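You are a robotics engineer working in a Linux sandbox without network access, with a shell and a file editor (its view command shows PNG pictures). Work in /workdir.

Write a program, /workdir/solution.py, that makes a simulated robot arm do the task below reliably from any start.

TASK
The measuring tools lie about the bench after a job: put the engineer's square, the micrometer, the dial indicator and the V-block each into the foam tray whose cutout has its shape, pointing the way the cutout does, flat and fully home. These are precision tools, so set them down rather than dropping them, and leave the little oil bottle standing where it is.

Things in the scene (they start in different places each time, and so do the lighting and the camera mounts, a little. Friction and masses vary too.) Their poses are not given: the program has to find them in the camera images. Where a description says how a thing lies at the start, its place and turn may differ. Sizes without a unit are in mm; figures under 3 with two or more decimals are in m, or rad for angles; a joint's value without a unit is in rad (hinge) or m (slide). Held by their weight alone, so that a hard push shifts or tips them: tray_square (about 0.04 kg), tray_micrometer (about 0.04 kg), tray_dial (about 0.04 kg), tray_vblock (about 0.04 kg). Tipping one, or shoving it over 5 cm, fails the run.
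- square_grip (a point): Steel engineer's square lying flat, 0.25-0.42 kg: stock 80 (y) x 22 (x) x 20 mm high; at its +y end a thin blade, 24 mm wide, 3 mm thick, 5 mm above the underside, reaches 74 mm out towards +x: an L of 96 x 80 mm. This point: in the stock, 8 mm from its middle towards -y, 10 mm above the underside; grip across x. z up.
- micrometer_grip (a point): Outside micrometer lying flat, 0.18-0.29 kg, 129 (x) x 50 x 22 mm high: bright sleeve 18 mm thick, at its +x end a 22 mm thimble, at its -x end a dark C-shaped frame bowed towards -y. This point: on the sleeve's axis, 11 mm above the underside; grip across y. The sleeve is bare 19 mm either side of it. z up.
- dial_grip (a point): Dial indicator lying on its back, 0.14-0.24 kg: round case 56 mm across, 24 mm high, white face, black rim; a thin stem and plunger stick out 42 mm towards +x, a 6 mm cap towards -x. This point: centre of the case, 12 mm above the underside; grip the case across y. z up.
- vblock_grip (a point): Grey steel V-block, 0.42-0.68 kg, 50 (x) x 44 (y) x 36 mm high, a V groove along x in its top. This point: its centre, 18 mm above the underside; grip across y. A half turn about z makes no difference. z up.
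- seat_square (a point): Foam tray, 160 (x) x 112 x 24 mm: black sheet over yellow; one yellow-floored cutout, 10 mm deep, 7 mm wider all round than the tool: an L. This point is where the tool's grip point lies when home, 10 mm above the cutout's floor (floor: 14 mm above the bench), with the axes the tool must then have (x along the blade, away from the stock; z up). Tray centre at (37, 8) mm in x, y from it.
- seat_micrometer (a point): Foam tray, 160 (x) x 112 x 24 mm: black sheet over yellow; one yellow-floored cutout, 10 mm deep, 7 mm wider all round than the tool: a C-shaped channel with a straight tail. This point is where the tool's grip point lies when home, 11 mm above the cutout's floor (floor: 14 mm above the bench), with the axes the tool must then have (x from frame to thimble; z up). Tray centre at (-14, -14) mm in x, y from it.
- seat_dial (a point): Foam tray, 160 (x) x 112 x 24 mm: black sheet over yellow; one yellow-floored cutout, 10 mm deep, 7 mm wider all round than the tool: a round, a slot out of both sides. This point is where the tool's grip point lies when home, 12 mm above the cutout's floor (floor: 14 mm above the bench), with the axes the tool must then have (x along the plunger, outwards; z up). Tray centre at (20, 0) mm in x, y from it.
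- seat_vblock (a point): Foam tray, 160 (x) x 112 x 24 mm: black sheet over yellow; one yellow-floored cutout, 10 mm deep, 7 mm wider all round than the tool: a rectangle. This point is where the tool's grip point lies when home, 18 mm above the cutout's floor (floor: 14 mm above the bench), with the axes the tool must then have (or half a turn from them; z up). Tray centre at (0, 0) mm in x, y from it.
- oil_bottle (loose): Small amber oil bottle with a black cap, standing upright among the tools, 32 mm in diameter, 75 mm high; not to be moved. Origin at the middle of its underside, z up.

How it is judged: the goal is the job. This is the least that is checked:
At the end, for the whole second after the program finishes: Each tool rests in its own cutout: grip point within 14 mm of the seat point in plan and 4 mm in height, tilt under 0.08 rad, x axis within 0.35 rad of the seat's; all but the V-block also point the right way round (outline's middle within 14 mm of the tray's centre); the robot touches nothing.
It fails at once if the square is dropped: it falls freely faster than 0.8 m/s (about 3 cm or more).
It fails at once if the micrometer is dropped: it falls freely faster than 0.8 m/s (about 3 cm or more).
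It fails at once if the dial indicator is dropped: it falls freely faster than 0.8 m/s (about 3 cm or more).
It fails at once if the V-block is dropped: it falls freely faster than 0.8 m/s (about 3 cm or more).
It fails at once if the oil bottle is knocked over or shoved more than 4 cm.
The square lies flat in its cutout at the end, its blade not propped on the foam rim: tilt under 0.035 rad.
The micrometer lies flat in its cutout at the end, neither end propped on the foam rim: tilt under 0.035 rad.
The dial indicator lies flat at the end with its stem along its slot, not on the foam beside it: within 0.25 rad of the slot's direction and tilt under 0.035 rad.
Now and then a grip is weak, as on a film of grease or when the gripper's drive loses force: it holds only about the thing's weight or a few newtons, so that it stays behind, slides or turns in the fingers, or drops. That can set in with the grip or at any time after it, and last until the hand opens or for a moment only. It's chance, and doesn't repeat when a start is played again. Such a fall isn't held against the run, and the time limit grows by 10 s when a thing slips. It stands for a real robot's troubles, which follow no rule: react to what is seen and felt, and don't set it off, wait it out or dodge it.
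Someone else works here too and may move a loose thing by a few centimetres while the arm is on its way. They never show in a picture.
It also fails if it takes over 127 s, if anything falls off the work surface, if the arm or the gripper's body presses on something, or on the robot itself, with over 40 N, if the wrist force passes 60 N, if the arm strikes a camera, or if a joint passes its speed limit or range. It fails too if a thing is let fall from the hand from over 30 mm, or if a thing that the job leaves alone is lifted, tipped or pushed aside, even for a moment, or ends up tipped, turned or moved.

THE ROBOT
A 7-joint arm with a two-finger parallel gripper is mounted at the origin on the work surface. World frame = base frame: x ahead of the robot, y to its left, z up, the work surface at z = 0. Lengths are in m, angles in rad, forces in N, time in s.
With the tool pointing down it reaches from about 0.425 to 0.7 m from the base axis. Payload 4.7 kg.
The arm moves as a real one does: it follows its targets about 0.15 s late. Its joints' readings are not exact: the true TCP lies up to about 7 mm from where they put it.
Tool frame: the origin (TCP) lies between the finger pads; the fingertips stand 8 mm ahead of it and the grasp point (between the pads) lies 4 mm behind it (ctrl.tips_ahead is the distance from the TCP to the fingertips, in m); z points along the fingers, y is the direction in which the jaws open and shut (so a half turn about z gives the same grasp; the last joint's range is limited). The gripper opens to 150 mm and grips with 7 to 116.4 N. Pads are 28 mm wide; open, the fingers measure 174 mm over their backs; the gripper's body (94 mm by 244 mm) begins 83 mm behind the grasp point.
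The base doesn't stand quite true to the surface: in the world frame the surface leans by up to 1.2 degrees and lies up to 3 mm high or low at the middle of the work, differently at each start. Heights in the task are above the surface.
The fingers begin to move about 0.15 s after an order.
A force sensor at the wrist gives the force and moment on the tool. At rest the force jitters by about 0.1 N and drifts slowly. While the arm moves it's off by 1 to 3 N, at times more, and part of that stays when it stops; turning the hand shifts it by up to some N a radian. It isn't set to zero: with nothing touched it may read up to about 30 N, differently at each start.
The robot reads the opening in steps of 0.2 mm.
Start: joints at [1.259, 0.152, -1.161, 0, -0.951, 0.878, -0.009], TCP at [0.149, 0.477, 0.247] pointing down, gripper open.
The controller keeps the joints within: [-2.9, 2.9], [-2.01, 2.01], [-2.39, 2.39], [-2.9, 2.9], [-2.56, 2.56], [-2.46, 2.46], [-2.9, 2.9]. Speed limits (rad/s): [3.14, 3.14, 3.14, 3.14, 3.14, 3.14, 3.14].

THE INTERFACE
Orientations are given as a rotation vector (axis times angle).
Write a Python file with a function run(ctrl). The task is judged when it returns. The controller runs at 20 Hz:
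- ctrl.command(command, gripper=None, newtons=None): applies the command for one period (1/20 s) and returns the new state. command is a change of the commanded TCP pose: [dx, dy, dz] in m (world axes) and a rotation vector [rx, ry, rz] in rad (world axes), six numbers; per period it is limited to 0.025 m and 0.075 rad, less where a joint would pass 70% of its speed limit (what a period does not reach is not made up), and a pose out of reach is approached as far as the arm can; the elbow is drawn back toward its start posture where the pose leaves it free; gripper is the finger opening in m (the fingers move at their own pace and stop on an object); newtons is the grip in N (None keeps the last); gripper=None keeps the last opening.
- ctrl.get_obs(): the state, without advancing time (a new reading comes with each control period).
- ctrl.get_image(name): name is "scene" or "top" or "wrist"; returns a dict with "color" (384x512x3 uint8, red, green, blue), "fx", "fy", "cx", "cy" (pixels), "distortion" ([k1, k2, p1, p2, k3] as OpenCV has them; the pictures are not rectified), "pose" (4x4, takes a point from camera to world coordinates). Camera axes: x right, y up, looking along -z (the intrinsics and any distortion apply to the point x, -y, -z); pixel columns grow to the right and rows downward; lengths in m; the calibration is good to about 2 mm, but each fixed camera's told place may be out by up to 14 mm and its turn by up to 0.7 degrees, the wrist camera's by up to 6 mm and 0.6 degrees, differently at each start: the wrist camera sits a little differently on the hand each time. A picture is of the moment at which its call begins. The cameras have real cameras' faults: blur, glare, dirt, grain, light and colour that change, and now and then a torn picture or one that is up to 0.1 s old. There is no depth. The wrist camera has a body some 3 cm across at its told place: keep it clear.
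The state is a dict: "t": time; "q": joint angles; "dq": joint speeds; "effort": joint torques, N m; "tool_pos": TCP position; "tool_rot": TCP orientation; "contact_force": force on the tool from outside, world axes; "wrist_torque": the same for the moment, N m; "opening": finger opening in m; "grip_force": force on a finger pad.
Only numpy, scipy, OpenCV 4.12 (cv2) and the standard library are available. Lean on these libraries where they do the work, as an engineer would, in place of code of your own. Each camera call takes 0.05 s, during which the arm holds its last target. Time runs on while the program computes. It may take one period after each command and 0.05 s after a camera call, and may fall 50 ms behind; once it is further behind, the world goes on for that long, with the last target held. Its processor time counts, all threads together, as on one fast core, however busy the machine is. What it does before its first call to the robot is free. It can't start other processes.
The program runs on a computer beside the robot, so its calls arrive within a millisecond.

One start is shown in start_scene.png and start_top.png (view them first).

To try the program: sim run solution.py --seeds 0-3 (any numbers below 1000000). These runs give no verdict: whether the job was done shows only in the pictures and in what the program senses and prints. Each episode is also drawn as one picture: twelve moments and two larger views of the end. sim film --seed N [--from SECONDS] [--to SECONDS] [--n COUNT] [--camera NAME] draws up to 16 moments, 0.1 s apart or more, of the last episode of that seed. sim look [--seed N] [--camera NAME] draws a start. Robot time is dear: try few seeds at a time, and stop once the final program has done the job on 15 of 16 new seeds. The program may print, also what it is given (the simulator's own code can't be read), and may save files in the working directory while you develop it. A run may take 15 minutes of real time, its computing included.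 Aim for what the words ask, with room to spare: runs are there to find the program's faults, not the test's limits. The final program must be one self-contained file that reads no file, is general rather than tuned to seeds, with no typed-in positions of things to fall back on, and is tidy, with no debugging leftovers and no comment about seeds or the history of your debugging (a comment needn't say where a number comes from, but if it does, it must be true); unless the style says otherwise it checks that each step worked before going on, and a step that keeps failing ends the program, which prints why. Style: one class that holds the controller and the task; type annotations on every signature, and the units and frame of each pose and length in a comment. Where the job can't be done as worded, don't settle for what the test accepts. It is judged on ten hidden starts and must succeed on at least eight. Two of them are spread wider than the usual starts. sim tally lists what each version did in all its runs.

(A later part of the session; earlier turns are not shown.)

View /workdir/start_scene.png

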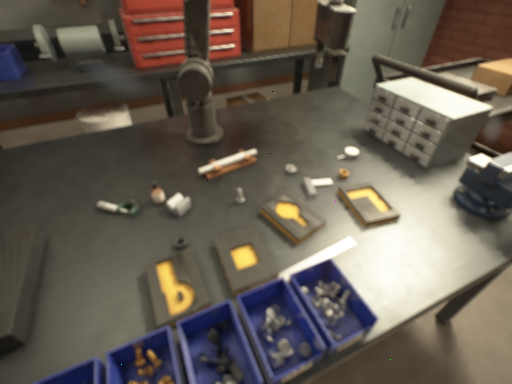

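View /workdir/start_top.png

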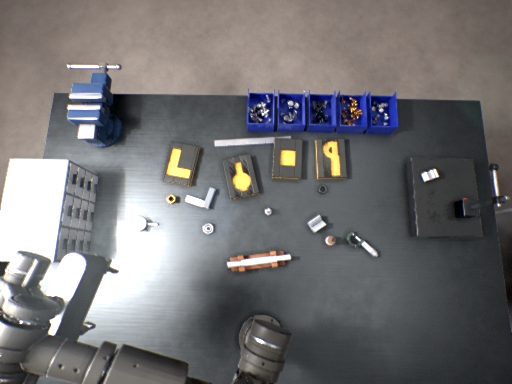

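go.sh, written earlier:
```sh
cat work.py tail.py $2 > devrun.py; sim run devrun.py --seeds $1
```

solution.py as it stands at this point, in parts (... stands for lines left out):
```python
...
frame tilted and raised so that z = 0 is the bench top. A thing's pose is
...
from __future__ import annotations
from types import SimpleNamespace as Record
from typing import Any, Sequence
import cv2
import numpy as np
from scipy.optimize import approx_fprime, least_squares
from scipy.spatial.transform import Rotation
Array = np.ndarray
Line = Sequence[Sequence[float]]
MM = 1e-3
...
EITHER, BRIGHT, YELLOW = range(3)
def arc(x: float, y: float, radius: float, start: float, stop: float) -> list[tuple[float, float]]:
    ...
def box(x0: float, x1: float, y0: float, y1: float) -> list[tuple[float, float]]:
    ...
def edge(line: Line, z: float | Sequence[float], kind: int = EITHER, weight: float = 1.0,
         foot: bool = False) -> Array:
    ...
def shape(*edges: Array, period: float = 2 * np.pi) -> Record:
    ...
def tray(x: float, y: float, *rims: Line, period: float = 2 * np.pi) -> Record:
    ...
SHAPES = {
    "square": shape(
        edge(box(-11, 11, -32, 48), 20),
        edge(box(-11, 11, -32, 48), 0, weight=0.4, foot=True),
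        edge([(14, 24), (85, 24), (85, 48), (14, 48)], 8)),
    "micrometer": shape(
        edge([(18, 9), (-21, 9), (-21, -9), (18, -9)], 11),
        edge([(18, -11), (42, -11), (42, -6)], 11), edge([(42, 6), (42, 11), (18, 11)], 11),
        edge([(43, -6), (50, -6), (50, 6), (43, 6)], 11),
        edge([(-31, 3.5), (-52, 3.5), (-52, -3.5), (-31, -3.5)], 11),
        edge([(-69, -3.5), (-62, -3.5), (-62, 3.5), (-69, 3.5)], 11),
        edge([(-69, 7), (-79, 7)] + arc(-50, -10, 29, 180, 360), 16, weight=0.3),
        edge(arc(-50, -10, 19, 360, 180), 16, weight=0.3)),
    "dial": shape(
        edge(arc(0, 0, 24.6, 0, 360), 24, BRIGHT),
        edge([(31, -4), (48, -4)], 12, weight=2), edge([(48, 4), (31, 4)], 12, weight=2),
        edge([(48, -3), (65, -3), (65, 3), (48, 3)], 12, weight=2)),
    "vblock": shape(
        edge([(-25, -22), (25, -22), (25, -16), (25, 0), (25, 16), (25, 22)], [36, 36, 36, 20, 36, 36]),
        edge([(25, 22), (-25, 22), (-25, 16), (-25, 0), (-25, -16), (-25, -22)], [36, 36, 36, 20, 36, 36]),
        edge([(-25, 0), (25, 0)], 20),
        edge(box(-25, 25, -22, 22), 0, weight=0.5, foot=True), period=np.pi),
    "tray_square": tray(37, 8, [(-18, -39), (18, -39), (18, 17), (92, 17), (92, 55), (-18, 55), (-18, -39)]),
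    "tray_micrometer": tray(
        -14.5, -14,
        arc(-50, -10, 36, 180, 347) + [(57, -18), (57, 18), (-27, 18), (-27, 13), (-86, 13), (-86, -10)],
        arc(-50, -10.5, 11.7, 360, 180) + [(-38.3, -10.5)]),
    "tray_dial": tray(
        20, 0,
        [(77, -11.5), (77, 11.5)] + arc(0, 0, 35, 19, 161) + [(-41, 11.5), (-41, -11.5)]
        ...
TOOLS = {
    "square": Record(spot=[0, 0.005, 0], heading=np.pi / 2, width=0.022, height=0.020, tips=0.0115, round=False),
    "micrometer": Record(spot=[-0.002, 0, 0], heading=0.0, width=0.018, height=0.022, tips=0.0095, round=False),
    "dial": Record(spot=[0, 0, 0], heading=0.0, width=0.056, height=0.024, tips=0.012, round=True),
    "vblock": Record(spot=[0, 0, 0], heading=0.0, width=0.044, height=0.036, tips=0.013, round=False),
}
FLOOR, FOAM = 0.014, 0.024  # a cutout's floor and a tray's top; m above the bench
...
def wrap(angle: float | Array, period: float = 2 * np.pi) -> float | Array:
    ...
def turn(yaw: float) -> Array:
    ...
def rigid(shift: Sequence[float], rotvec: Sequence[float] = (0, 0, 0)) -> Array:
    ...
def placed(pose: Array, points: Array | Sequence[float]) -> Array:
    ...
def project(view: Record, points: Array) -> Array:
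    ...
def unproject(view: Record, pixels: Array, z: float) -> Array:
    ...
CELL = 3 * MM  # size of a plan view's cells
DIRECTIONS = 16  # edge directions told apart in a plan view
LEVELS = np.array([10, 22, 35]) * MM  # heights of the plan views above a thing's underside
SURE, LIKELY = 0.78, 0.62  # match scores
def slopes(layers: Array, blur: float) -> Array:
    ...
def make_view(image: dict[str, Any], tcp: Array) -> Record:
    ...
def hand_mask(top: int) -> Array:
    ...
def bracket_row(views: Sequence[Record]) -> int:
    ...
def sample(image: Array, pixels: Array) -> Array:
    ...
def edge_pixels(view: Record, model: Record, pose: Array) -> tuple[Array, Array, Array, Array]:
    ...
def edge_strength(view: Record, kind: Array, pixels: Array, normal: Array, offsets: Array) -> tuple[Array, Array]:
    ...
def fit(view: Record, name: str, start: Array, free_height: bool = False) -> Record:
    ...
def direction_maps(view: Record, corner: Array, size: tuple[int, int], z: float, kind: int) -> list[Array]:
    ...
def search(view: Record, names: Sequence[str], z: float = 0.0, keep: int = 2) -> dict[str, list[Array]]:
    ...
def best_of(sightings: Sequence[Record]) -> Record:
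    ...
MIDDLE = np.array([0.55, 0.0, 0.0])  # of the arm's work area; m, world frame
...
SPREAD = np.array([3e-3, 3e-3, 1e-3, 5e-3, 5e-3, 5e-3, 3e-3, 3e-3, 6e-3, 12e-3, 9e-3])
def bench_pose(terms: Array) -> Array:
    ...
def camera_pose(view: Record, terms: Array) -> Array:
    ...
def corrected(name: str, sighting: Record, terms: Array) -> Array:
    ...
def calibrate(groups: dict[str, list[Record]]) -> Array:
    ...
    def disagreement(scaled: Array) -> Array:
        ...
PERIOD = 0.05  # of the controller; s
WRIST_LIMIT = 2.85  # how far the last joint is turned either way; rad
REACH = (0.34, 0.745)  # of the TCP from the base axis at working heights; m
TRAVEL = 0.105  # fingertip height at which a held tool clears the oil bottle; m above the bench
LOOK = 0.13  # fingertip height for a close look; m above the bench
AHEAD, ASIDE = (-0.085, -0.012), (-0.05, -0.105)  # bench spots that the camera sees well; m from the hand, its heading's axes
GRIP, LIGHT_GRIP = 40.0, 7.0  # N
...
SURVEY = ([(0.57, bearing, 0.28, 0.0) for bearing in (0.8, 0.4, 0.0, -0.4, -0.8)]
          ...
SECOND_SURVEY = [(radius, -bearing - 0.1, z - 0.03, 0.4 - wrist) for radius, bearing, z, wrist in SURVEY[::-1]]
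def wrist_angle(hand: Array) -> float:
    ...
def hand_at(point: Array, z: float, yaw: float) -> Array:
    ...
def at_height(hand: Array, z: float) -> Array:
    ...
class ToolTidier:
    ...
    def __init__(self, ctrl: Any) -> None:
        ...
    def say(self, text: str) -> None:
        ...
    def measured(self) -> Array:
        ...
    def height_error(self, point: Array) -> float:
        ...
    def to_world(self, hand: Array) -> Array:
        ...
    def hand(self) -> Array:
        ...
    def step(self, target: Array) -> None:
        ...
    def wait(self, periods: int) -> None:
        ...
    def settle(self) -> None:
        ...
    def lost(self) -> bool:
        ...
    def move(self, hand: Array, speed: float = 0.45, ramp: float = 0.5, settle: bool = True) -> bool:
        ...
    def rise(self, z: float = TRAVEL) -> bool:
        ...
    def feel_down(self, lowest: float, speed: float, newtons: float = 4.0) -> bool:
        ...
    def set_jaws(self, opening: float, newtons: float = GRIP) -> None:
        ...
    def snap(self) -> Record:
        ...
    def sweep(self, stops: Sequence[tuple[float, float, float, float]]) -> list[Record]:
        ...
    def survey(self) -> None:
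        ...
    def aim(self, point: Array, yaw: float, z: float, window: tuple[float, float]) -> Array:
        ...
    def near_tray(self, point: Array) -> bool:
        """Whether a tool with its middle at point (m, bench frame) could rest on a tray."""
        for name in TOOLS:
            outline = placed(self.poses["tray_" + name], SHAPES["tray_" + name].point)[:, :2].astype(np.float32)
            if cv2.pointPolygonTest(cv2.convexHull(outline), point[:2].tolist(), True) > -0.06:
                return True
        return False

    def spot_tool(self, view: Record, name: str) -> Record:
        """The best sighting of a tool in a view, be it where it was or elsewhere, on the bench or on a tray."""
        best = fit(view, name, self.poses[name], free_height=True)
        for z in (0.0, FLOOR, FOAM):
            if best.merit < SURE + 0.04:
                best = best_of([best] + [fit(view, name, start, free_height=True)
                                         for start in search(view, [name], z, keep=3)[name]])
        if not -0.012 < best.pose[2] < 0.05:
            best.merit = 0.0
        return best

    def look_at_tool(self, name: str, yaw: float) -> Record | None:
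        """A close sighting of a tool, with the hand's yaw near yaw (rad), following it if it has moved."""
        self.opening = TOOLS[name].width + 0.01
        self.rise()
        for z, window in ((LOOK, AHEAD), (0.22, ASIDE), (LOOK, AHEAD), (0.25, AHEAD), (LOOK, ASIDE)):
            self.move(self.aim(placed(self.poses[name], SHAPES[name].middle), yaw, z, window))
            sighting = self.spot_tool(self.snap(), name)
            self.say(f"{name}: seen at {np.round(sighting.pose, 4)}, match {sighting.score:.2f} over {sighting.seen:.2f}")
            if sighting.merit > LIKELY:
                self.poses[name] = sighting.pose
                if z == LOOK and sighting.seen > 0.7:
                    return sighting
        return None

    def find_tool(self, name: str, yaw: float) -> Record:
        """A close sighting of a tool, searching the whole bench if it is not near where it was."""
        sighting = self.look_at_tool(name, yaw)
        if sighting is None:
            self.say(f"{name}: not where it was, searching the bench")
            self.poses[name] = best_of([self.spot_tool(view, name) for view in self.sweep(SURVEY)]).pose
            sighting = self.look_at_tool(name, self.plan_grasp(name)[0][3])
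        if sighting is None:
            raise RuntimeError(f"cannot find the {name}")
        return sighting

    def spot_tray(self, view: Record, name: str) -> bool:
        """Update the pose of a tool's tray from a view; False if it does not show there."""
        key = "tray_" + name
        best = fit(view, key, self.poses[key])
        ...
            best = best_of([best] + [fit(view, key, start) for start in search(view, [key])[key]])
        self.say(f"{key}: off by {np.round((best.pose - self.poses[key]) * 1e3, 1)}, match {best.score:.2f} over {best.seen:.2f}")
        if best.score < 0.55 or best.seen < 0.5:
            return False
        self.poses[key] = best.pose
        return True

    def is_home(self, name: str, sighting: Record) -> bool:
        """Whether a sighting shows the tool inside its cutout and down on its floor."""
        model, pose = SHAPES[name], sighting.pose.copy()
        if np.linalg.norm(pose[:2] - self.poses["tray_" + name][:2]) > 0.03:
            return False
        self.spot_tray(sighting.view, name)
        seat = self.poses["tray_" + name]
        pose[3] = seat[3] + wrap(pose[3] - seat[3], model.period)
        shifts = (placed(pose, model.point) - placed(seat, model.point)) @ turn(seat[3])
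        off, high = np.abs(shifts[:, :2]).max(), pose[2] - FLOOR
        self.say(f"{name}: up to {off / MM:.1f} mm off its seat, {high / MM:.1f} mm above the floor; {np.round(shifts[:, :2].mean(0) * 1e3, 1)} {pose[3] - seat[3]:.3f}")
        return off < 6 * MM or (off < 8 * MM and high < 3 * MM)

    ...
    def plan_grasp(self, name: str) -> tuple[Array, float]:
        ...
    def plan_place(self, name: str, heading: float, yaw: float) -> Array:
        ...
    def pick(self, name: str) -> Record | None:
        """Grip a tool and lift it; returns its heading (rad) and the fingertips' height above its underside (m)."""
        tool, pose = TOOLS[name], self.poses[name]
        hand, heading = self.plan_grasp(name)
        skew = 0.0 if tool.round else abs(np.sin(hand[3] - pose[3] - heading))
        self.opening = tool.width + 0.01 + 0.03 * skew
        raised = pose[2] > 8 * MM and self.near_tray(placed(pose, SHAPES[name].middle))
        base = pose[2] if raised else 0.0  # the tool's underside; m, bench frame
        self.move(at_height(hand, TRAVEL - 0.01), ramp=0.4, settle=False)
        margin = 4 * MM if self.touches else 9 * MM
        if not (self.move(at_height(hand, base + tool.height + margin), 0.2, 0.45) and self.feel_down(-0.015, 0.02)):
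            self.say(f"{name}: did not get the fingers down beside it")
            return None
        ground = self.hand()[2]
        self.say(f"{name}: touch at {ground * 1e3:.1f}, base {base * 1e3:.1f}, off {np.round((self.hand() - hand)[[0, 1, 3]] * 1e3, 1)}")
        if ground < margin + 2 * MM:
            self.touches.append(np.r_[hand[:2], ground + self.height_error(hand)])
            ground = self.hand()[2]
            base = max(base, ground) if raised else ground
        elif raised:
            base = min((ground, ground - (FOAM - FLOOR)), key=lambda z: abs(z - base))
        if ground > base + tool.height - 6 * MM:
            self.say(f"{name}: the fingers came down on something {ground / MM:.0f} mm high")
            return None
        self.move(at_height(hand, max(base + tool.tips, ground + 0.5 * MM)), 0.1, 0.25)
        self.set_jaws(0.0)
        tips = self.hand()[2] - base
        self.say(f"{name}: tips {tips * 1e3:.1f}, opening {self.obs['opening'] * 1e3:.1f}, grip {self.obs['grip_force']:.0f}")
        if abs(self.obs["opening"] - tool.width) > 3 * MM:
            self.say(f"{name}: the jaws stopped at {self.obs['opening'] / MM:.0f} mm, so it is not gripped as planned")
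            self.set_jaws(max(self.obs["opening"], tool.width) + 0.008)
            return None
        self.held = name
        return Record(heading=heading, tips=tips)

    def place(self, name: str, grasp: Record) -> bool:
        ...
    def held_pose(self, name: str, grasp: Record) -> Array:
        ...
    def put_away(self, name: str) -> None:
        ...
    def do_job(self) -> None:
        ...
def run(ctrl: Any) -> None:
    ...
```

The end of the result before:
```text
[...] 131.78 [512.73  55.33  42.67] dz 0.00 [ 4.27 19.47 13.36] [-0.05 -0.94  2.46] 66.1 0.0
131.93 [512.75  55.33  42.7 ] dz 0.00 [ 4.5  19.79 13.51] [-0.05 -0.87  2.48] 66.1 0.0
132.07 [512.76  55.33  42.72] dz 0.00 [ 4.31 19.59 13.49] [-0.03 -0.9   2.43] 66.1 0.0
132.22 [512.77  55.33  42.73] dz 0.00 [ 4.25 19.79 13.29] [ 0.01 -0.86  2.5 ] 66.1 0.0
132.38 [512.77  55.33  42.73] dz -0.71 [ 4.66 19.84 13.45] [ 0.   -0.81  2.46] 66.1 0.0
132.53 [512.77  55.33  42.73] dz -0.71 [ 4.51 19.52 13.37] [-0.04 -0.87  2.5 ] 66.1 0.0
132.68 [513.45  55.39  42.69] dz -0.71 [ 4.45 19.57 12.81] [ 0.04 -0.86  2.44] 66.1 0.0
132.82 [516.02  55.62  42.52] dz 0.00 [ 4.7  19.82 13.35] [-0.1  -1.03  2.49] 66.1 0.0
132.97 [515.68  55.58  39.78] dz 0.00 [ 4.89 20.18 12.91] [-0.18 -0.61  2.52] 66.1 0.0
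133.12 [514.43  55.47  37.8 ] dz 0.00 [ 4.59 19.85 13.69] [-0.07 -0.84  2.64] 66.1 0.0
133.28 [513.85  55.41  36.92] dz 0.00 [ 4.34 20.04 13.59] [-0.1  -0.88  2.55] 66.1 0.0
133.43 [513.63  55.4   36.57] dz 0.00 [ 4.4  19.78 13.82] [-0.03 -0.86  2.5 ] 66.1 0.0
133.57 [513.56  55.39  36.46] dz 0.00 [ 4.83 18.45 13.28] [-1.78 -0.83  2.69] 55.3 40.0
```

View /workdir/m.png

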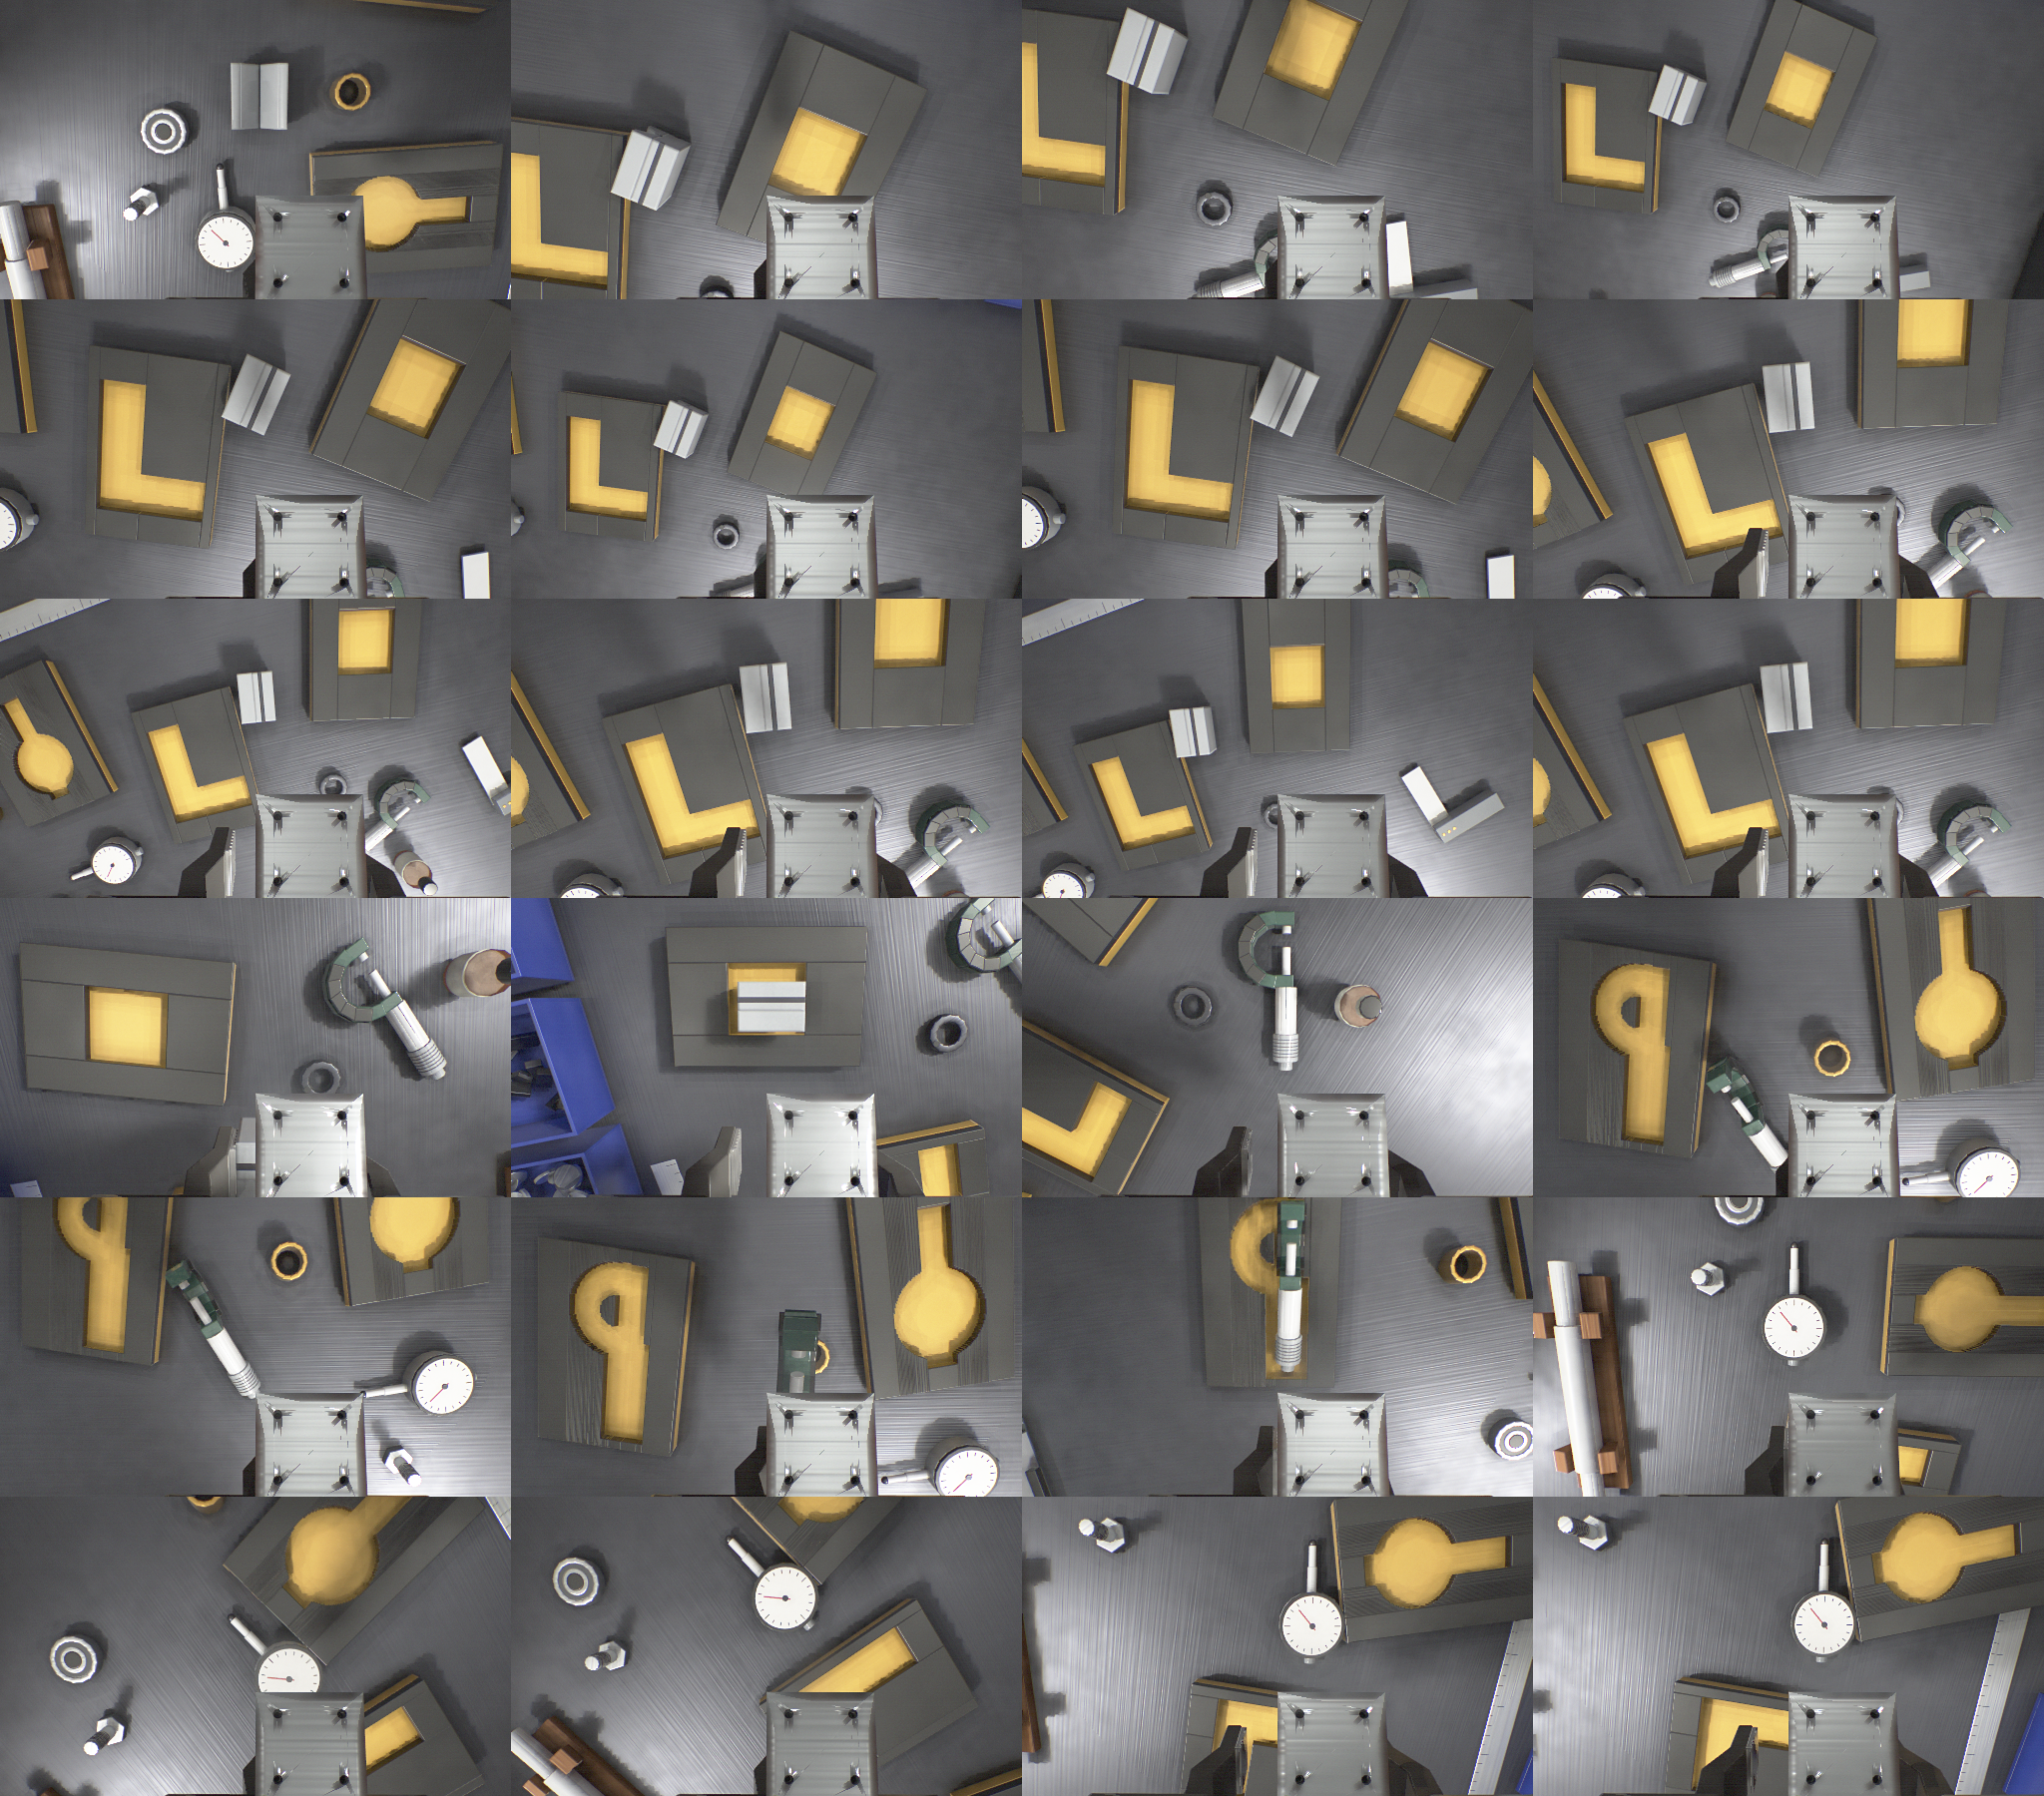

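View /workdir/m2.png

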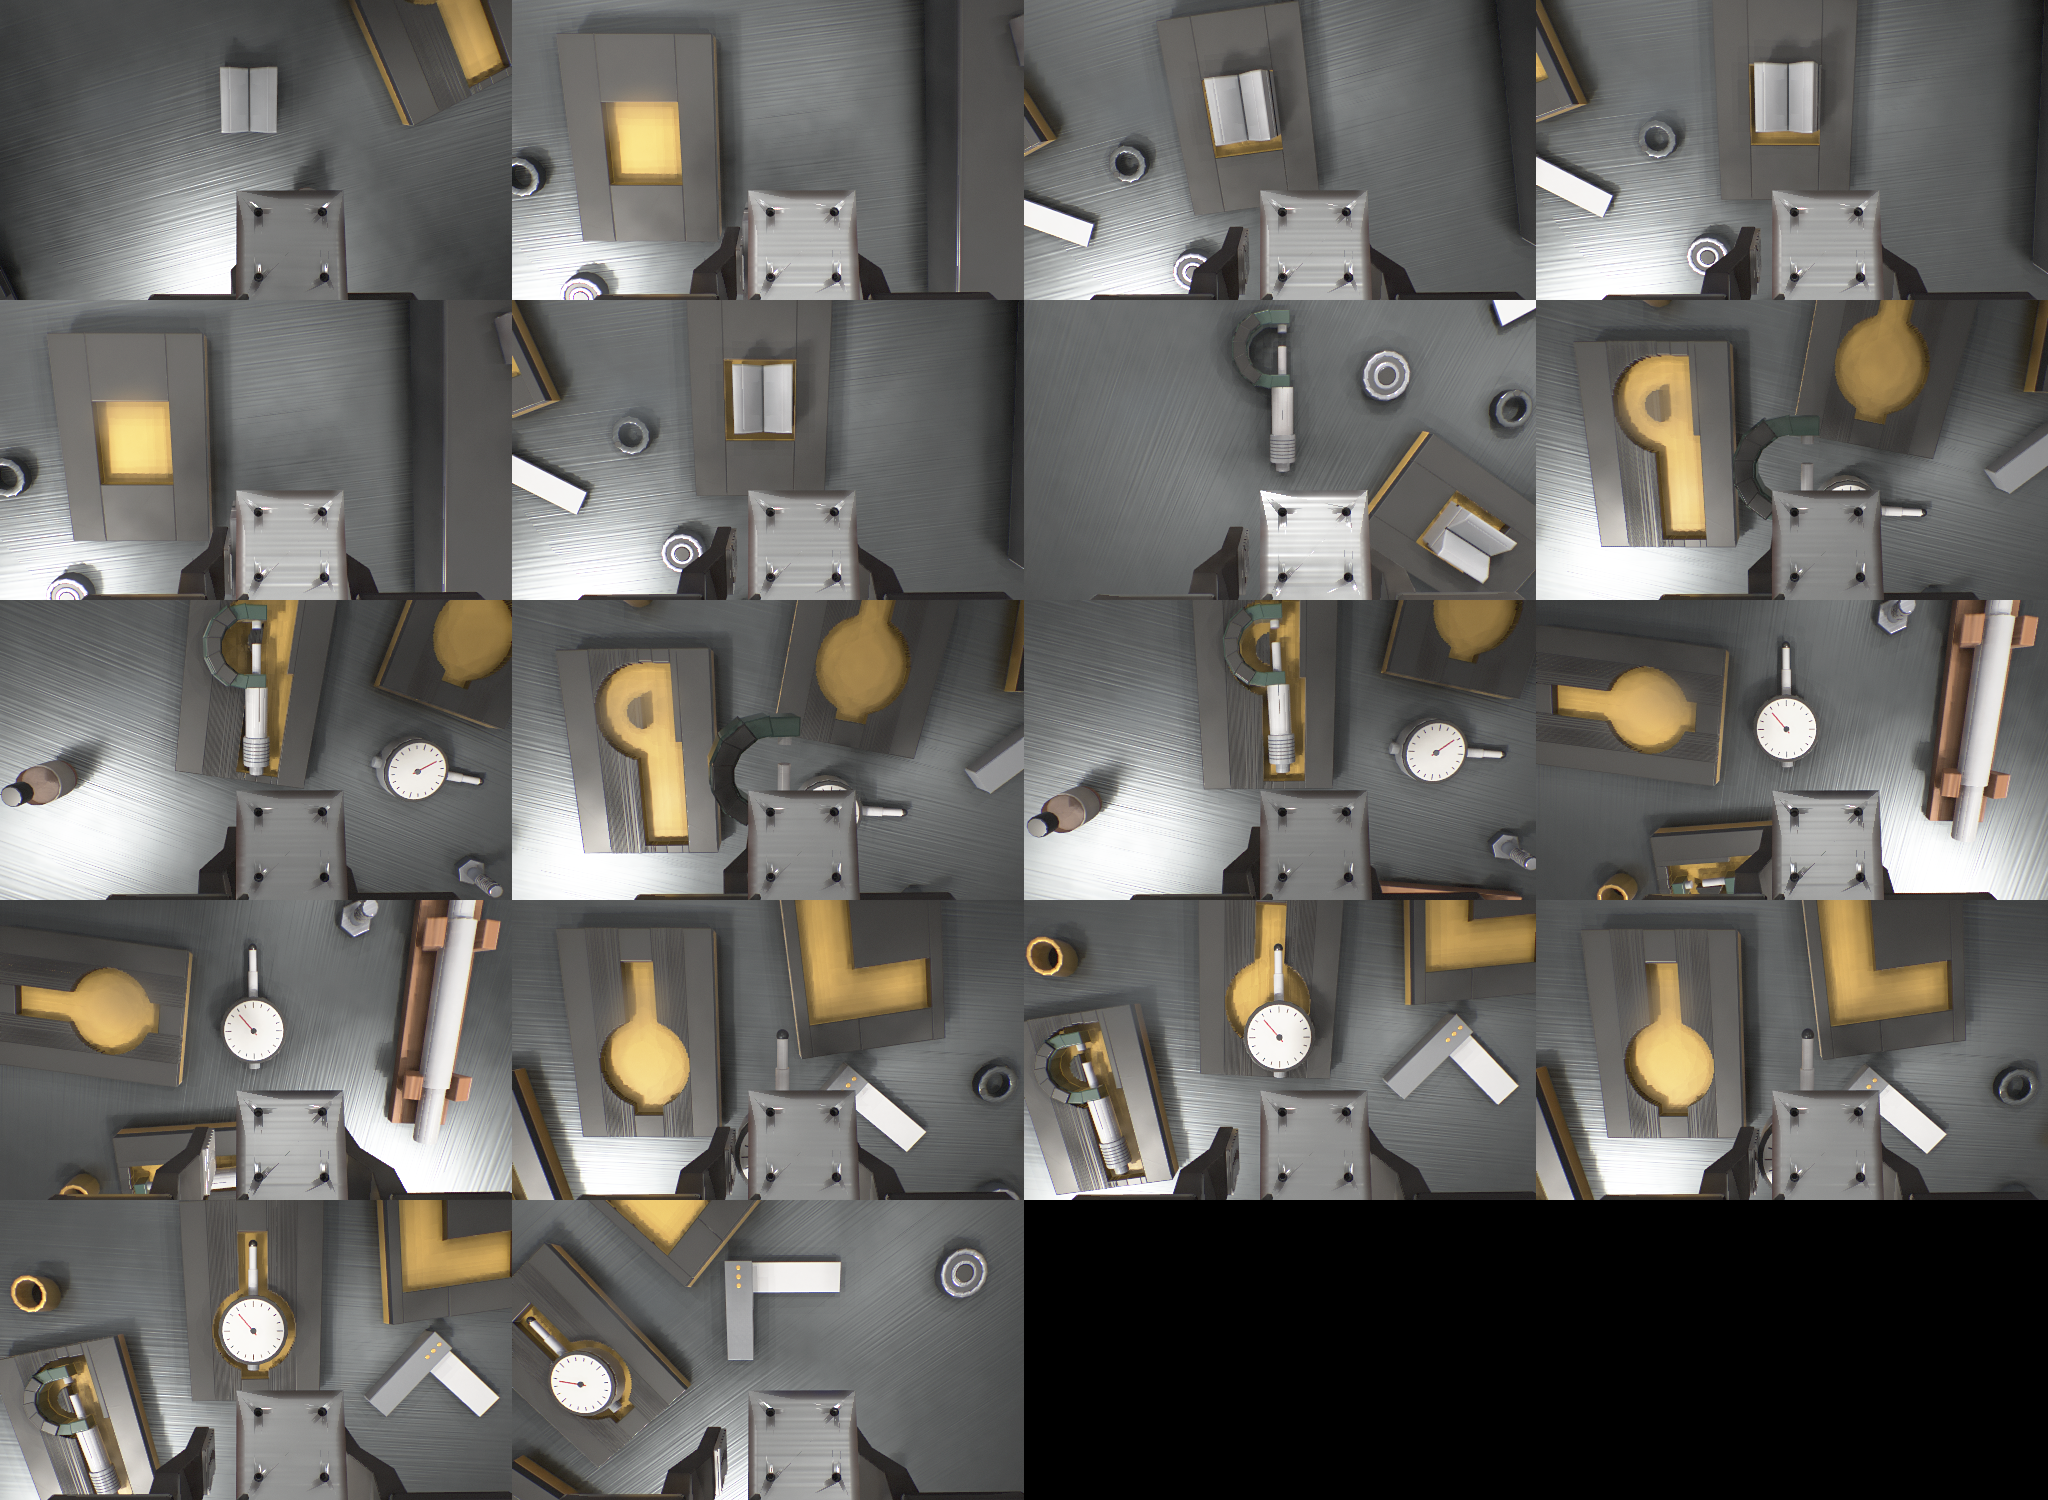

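```bash
cd /workdir; python3 - <<'E'
s=open('work.py').read()
def rep(a,b):
    global s
    assert s.count(a)==1,(a,s.count(a)); s=s.replace(a,b)
def between(a,b,new):
    global s
    i=s.index(a);j=s.index(b,i);s=s[:i]+new+s[j:]
rep('''                if not settle or self.settle():
                    return not self.lost()
''','''                if not settle or self.settle() or length < 0.02 and attempt == 0:
                    return not self.lost()
''')
rep('''        for _ in range(4):
            start = self.target''','''        for attempt in range(4):
            start = self.target''')
rep('''    def creep_up(self)''','''    def lift_off(self, z: float) -> None:
        """Raise the fingertips from what they touch to the height z (m, bench frame).

        Joint friction keeps them pressed down until the command is several mm higher.
        """
        goal, start = at_height(self.to_bench(self.target), z), self.measured()[2]
        while self.measured()[2] < start + 0.3 * MM and self.target[2] < start + 0.01:
            self.step(self.target + [0, 0, 0.75 * MM, 0, 0, 0])
        self.move(goal, 0.015 if self.to_world(goal)[2] > self.target[2] else 0.2, 0.1)
        self.wait(2)

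    def creep_up(self)''')
between("    def on_tray(self","    def spot_tool",'''    def on_tray(self, name: str) -> bool:
        """Whether a tool rests on a tray, wholly or in part, rather than beside it."""
        pose = self.poses[name]
        points = self.outline(name)[::3] if pose[2] > 6 * MM else placed(pose, SHAPES[name].middle[None])
        return any(depth_inside(self.outline("tray_" + other), points) > 0 for other in TOOLS)

''')
between("    def look_at_tool(self","    def find_tool",'''    def look_at_tool(self, name: str, yaw: float) -> Record | None:
        """A close sighting of a tool, with the hand's yaw near yaw (rad), following it if it has moved."""
        sightings = []
        for z, window in ((LOOK, AHEAD), (OVERLOOK, AHEAD), (OVERLOOK, ASIDE)):
            sightings.append(self.spot_tool(self.view_of(name, self.poses[name], yaw, z, window), name))
            self.say(f"{name}: seen at {np.round(sightings[-1].pose, 4)}, match {sightings[-1].score:.2f} over {sightings[-1].seen:.2f}")  #DEV
            if sightings[-1].merit > GOOD:
                break
        best = best_of(sightings)
        if best.merit > DOUBTFUL and (best is not sightings[0] or best.seen < 0.8):
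            self.poses[name] = best.pose
            best = self.spot_tool(self.view_of(name, best.pose, yaw, LOOK, AHEAD), name)
            self.say(f"{name}: seen again at {np.round(best.pose, 4)}, match {best.score:.2f} over {best.seen:.2f}")  #DEV
        if best.merit < DOUBTFUL:
            return None
        self.poses[name] = best.pose
        for other in TOOLS:
            if depth_inside(self.outline("tray_" + other), self.outline(name)[::3]) > -0.02:
                self.spot_tray(best.view, other)
        if not self.on_tray(name):
            self.poses[name] = fit(best.view, name, at_height(best.pose, 0.0)).pose
        return best

''')
rep('''        if best.merit < DOUBTFUL:
            return False
        self.poses[key] = best.pose''','''        if best.merit < DOUBTFUL or best.seen < 0.6:
            return False
        self.poses[key] = best.pose''')
rep('''        if best.merit < GOOD:
            sightings = [fit(view, key''','''        if best.merit < GOOD and best.seen > 0.5:
            sightings = [fit(view, key''')
between("    def is_home(self","    def learn_jaw",'''    def is_home(self, name: str, sighting: Record, reseated: bool) -> bool:
        """Whether a tool lies wholly inside its cutout and down on its floor.

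        A picture shows a slight tilt badly, so it only stands in for feeling the floor once the tool is reseated.
        """
        model, seat, pose = SHAPES[name], self.poses["tray_" + name], sighting.pose.copy()
        pose[3] = seat[3] + wrap(pose[3] - seat[3], model.period)
        off = np.linalg.norm((placed(pose, model.point) - placed(seat, model.point))[:, :2], axis=1).max()
        down = name in self.bedded or (reseated and sighting.merit > SURE and off < 4.5 * MM)
        home = down and off < 6.5 * MM and pose[2] < FOAM - MM
        if off < 0.04:
            self.say(f"{name}: {'home' if home else 'not home'}, up to {off / MM:.1f} mm off its seat")
        return home

''')
rep('''        down with, and the fingertips' height tips (m above the tool's underside).''','''        down with, the fingertips' height tips (m above the tool's underside), and cramped: the side of the
        hand (1 left, -1 right, 0 neither) whose finger has no room.''')
rep('''                backs = placed(hand, [[x * FINGER[0], y * (opening / 2 + FINGER[1]), 0]
                                      for x in (-0.5, 0, 0.5) for y in (-1, 1)])
                overlap = max(0.0, *(depth_inside(outline, backs) + MM for outline in others))
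''','''                backs = [placed(hand, [[x * FINGER[0], side * (opening / 2 + FINGER[1]), 0] for x in (-0.5, 0, 0.5)])
                         for side in (1, -1)]
                left, right = (max(0.0, *(depth_inside(other, back) + MM for other in others)) for back in backs)
                grasp.cramped = np.sign(left - right)
''')
rep("3000 * overlap","3000 * (left + right)")
rep('''            self.say(f"{name}: the fingers came down on something {ground / MM:.0f} mm high")
            return False
        self.move(at_height(hand, max(underside + tool.tips, ground + MM)), 0.015, 0.1)
        self.wait(2)
''','''            self.say(f"{name}: the fingers came down on something {ground / MM:.0f} mm high")
            if grasp.cramped and not raised and abs(ground - FOAM) < 2.5 * MM:
                self.slide_tray(grasp)
            return False
        self.lift_off(max(underside + tool.tips, ground + MM))
''')
rep('''    def take_hold(self''','''    def slide_tray(self, grasp: Record) -> None:
        """Draw the tray on which a finger rests away from the tool, while the other finger stays where it is."""
        self.say(f"{grasp.name}: sliding a tray out of the way")
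        hand, stroke = self.to_bench(self.target), 0.02  # m
        for share in np.linspace(0.1, 1, 10):
            self.opening = grasp.opening + share * stroke
            self.step(self.to_world(np.r_[placed(hand, [0, grasp.cramped * share * stroke / 2, -MM]), hand[3]]))
        self.wait(4)

    def take_hold(self''')
rep('''        if abs(self.obs["opening"] - grasp.width) > 3 * MM:
            self.say(f"{grasp.name}: the jaws''','''        # A tool that is propped on a tray measures wider until it comes free.
        if not -3 * MM < self.obs["opening"] - grasp.width < (6 if self.on_tray(grasp.name) else 3) * MM:
            self.say(f"{grasp.name}: the jaws''')
rep('''                self.to_do.add(other)
                self.bedded.discard(other)
''','''                self.to_do.add(other)
''')
between("        blocked: list[Record] = []","        raise RuntimeError(f\"the {name} is still",'''        blocked: list[Record] = []
        placings: list[float] = []  # the hand's yaw (rad) at each setting down
        yaw = self.plan_grasp(name).hand[3]
        for _ in range(7):
            if self.is_home(name, self.find_tool(name, yaw), len(placings) > 1):
                if len(placings) == 1:
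                    self.learn_jaw_offset(name, placings[0])
                return
            grasp = self.plan_grasp(name, blocked)
            if not self.straddle(grasp):
                blocked.append(grasp)
                self.creep_up()
            elif self.take_hold(grasp):
                blocked.clear()
                if self.carry(grasp) and self.set_down(grasp):
                    placings.append(self.target[3])
                else:
                    self.note_fall(grasp)
            yaw = self.target[3]
''')
rep('''        self.set_jaws(grasp.opening)
        return False''','''        self.set_jaws(grasp.opening)
        self.creep_up()
        return False''')
rep("for heading in (0, 0.4, -0.4, 0.8, -0.8)]","for heading in (0, 0.4, -0.4, 0.8, -0.8)]")
open('work.py','w').write(s)
E
cat > injC.py <<'E'

# put each of the first tools down on the bench hard against its tray's side, then let the program recover
_sd=ToolTidier.set_down; _done=set()
def _set_down(self,g):
    if g.name in ('dial','square') and g.name not in _done:
        _done.add(g.name); k='tray_'+g.name; seat=self.poses[k].copy()
        best=None
        opts={'dial':[(0,.088,0),(0,-.088,0)],'square':[(-.046-.085,0,0),(.117+.015,0,0)]}[g.name]
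        for o in opts:
            p=np.r_[placed(seat,o),seat[3]];pts=placed(p,SHAPES[g.name].point)
            d=max(depth_inside(self.outline(n),pts) for n in SHAPES if n not in (k,g.name))
            if best is None or d<best[0]:best=(d,p)
        print('INJECT beside tray',best)
        self.poses[k]=best[1]; h=self.plan_place(g,self.target[3]); self.poses[k]=seat
        self.move(h); self.move(at_height(h,.05),.1); self.feel_down(0,.025)
        self.poses[g.name]=at_height(self.held_pose(g),0); self.grasp=None; self.set_jaws(g.width+.003); self.creep_up(); return True
    return _sd(self,g)
ToolTidier.set_down=_set_down
E
bash go.sh 12 injA.py;  bash go.sh 7 injC.py
```

```text
seed 12: stopped at 127.01 s: out of time (127.01 s, 1.2 s of it while the program computed)
  peaks (forces smoothed over 0.04 s; joint_speed as a share of its limit): {'wrist_N': 19.89, 'joint_speed': 0.57}
  printed:
    key 237100
      17.2 s  found square (0.91), micrometer (0.89), dial (0.96), vblock (0.90), tray_square (0.92), tray_micrometer (0.91), tray_dial (0.89), tray_vblock (0.88)
      19.8 s  micrometer: seen at [ 0.4038  0.4016 -0.0023  2.5399], match 0.87 over 1.00
      24.2 s  micrometer: touch at -9.6, raised False, grip [-0.002  0.     0.   ] 0.00, off [-0.2  0.1  0.4]
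      25.7 s  micrometer: tips 9.2, opening 16.7, grip 40
      31.5 s  tray_micrometer: off by [ 2.3  0.9 -0.  -3.1], match 0.87 over 0.94
    INJECT misplace [ 0.01708056 -0.00803264  0.         -0.02765369]
      34.3 s  micrometer: contact 9.8, off [ 0.  -0.2 -0. ], opening 16.7
      34.3 s  micrometer: touched down early, easing the grip to let it settle
      38.4 s  micrometer: seen at [ 0.6329 -0.3465  0.0258  3.2835], match 0.87 over 0.89
      38.4 s  tray_micrometer: off by [ 1.7 -1.2  0.  19.4], match 0.53 over 0.79
      38.4 s  micrometer: not home, up to 23.2 mm off its seat
      41.7 s  micrometer: touch at 25.0, raised True, grip [-0.002  0.     0.   ] 0.00, off [-0.3 -0.1 -0.5]
      43.4 s  micrometer: tips 9.4, opening 17.1, grip 40
      46.0 s  tray_micrometer: off by [-0.4 -0.5 -0.  -8.9], match 0.87 over 0.94
      49.3 s  micrometer: contact 0.8, off [-0.   0.  -2.6], opening 17.1
      52.4 s  micrometer: seen at [ 0.6175 -0.3406  0.0226  3.3618], match 0.87 over 0.91
      52.4 s  tray_micrometer: off by [ 0.3 -3.   0.  10.7], match 0.88 over 0.72
      52.4 s  micrometer: home, up to 1.7 mm off its seat
      53.8 s  vblock: seen at [ 0.417  -0.3407 -0.0009  2.9193], match 0.97 over 1.00
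      57.5 s  vblock: touch at -0.0, raised False, grip [0. 0. 0.] 0.00, off [ 0.2 -0.1 -0.8]
      59.0 s  vblock: tips 12.6, opening 43.9, grip 40
      61.9 s  tray_vblock: off by [ 1.1  0.3 -0.  -1. ], match 0.80 over 0.98
    INJECT misplace [-0.00274156 -0.02201137  0.          0.11246059]
      64.5 s  vblock: contact 11.3, off [-0.1  0.1 -0.6], opening 43.9
      64.5 s  vblock: touched down early, easing the grip to let it settle
      68.0 s  vblock: seen at [ 0.5352 -0.1767  0.0283  0.0612], match 0.77 over 1.00
      68.1 s  tray_vblock: off by [-0.7 -0.8  0.   3.6], match 0.61 over 0.92
      68.1 s  vblock: not home, up to 10.2 mm off its seat
      72.2 s  vblock: touch at 25.0, raised True, grip [0. 0. 0.] 3.14, off [-0.1  0.2 -1.1]
      73.8 s  vblock: tips 12.6, opening 48.2, grip 38
      76.3 s  tray_vblock: off by [ 0.4 -1.4 -0.  -3.9], match 0.83 over 0.98
      80.2 s  vblock: contact 8.0, off [-0.1 -0.1  0.3], opening 48.2
      80.2 s  vblock: touched down early, easing the grip to let it settle
      83.9 s  vblock: seen at [ 0.5384 -0.171   0.0248  0.0824], match 0.92 over 1.00
      83.9 s  tray_vblock: off by [-0.7 -0.1  0.   3.9], match 0.74 over 0.92
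      83.9 s  vblock: not home, up to 1.6 mm off its seat
      87.9 s  vblock: touch at 25.0, raised True, grip [0. 0. 0.] 3.14, off [-0.1  0.2 -1.2]
      89.5 s  vblock: tips 12.6, opening 47.5, grip 38
      92.0 s  tray_vblock: off by [ 0.8 -0.3 -0.  -2.6], match 0.85 over 0.98
      96.0 s  vblock: contact 6.9, off [-0.2 -0.1  0.3], opening 47.5
      96.0 s  vblock: touched down early, easing the grip to let it settle
      99.7 s  vblock: seen at [ 0.5397 -0.1749  0.0157  0.0828], match 0.97 over 1.00
      99.7 s  tray_vblock: off by [-0.8 -0.4  0.   2.2], match 0.73 over 0.92
      99.7 s  vblock: not home, up to 5.0 mm off its seat
     103.3 s  vblock: touch at 25.0, raised True, grip [0. 0. 0.] 3.14, off [-0.1  0.1 -1.2]
     104.8 s  vblock: tips 12.1, opening 43.9, grip 40
     107.6 s  tray_vblock: off by [ 0.7 -1.  -0.  -2.7], match 0.85 over 0.98
     111.5 s  vblock: contact 0.0, off [-0.1 -0.2  0.1], opening 43.9
     114.2 s  vblock: seen at [ 0.5394 -0.1731  0.0159  0.0839], match 0.98 over 1.00
     114.2 s  tray_vblock: off by [-0.7 -0.6  0.   4.1], match 0.92 over 0.92
     114.2 s  vblock: home, up to 1.7 mm off its seat
     115.4 s  dial: seen at [ 0.3986 -0.2239 -0.0016  2.7034], match 0.96 over 1.00
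     118.8 s  dial: touch at 0.2, raised False, grip [0. 0. 0.] 0.40, off [ 0.1 -0.3 -2.9]
     120.2 s  dial: tips 11.6, opening 55.1, grip 40
     125.2 s  tray_dial: off by [-1.1  2.9 -0.   4.1], match 0.87 over 0.98
    INJECT misplace [-0.01810026 -0.01002484  0.         -0.14070551]
seed 12 drawn, picture: /workdir/pics/film_24_12.png
1 run
seed 7: ran (56.89 s, 0.49 s of it while the program computed)
  peaks (forces smoothed over 0.04 s; joint_speed as a share of its limit): {'wrist_N': 10.98, 'joint_speed': 0.66}
  printed:
    key 322179
      19.4 s  found square (0.96), micrometer (0.91), dial (0.97), vblock (0.96), tray_square (0.92), tray_micrometer (0.85), tray_dial (0.88), tray_vblock (0.86)
      20.8 s  vblock: seen at [ 0.3616  0.2867 -0.0014  1.8325], match 0.97 over 1.00
      25.2 s  vblock: touch at -2.0, raised False, grip [0. 0. 0.] 3.14, off [ 0.6 -0.6 -0.1]
      26.7 s  vblock: tips 12.5, opening 43.9, grip 40
      31.4 s  tray_vblock: off by [ 0.5  0.3 -0.  -4.4], match 0.86 over 0.98
      34.7 s  vblock: contact -0.0, off [ 0.4 -0.2  0.4], opening 43.9
      37.5 s  vblock: seen at [ 0.6387 -0.0952  0.0135 -0.1204], match 0.98 over 1.00
      37.5 s  tray_vblock: off by [-0.2 -0.   0.  -0.4], match 0.91 over 0.92
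      37.5 s  vblock: home, up to 1.0 mm off its seat
      37.5 s  hand-frame miss [-0.7  0.6]
      39.2 s  square: seen at [ 0.4405 -0.0345 -0.0007 -2.9122], match 0.97 over 1.00
      42.2 s  square: touch at -0.4, raised False, grip [0.    0.005 0.   ] 4.71, off [ 0.7  0.  -0.4]
      43.6 s  square: tips 10.9, opening 21.7, grip 40
      47.2 s  tray_square: off by [ 0.6  1.  -0.  -2. ], match 0.86 over 0.94
    INJECT beside tray (-0.1710864156947359, array([ 0.80537004,  0.17553113, -0.        ,  0.24708692]))
      55.6 s  stopping: the arm cannot reach the hand pose [0.804 0.18  0.105 4.959]
    terms [ 1.5  0.1 -0.   5.2 -1.2  4.2  1.4 -2.8 -0.1 14.1 -1.1] touch [[361.5, 286.7, -2.0], [441.6, -39.4, -1.9]]
seed 7 drawn, picture: /workdir/pics/film_25_7.png
1 run
```

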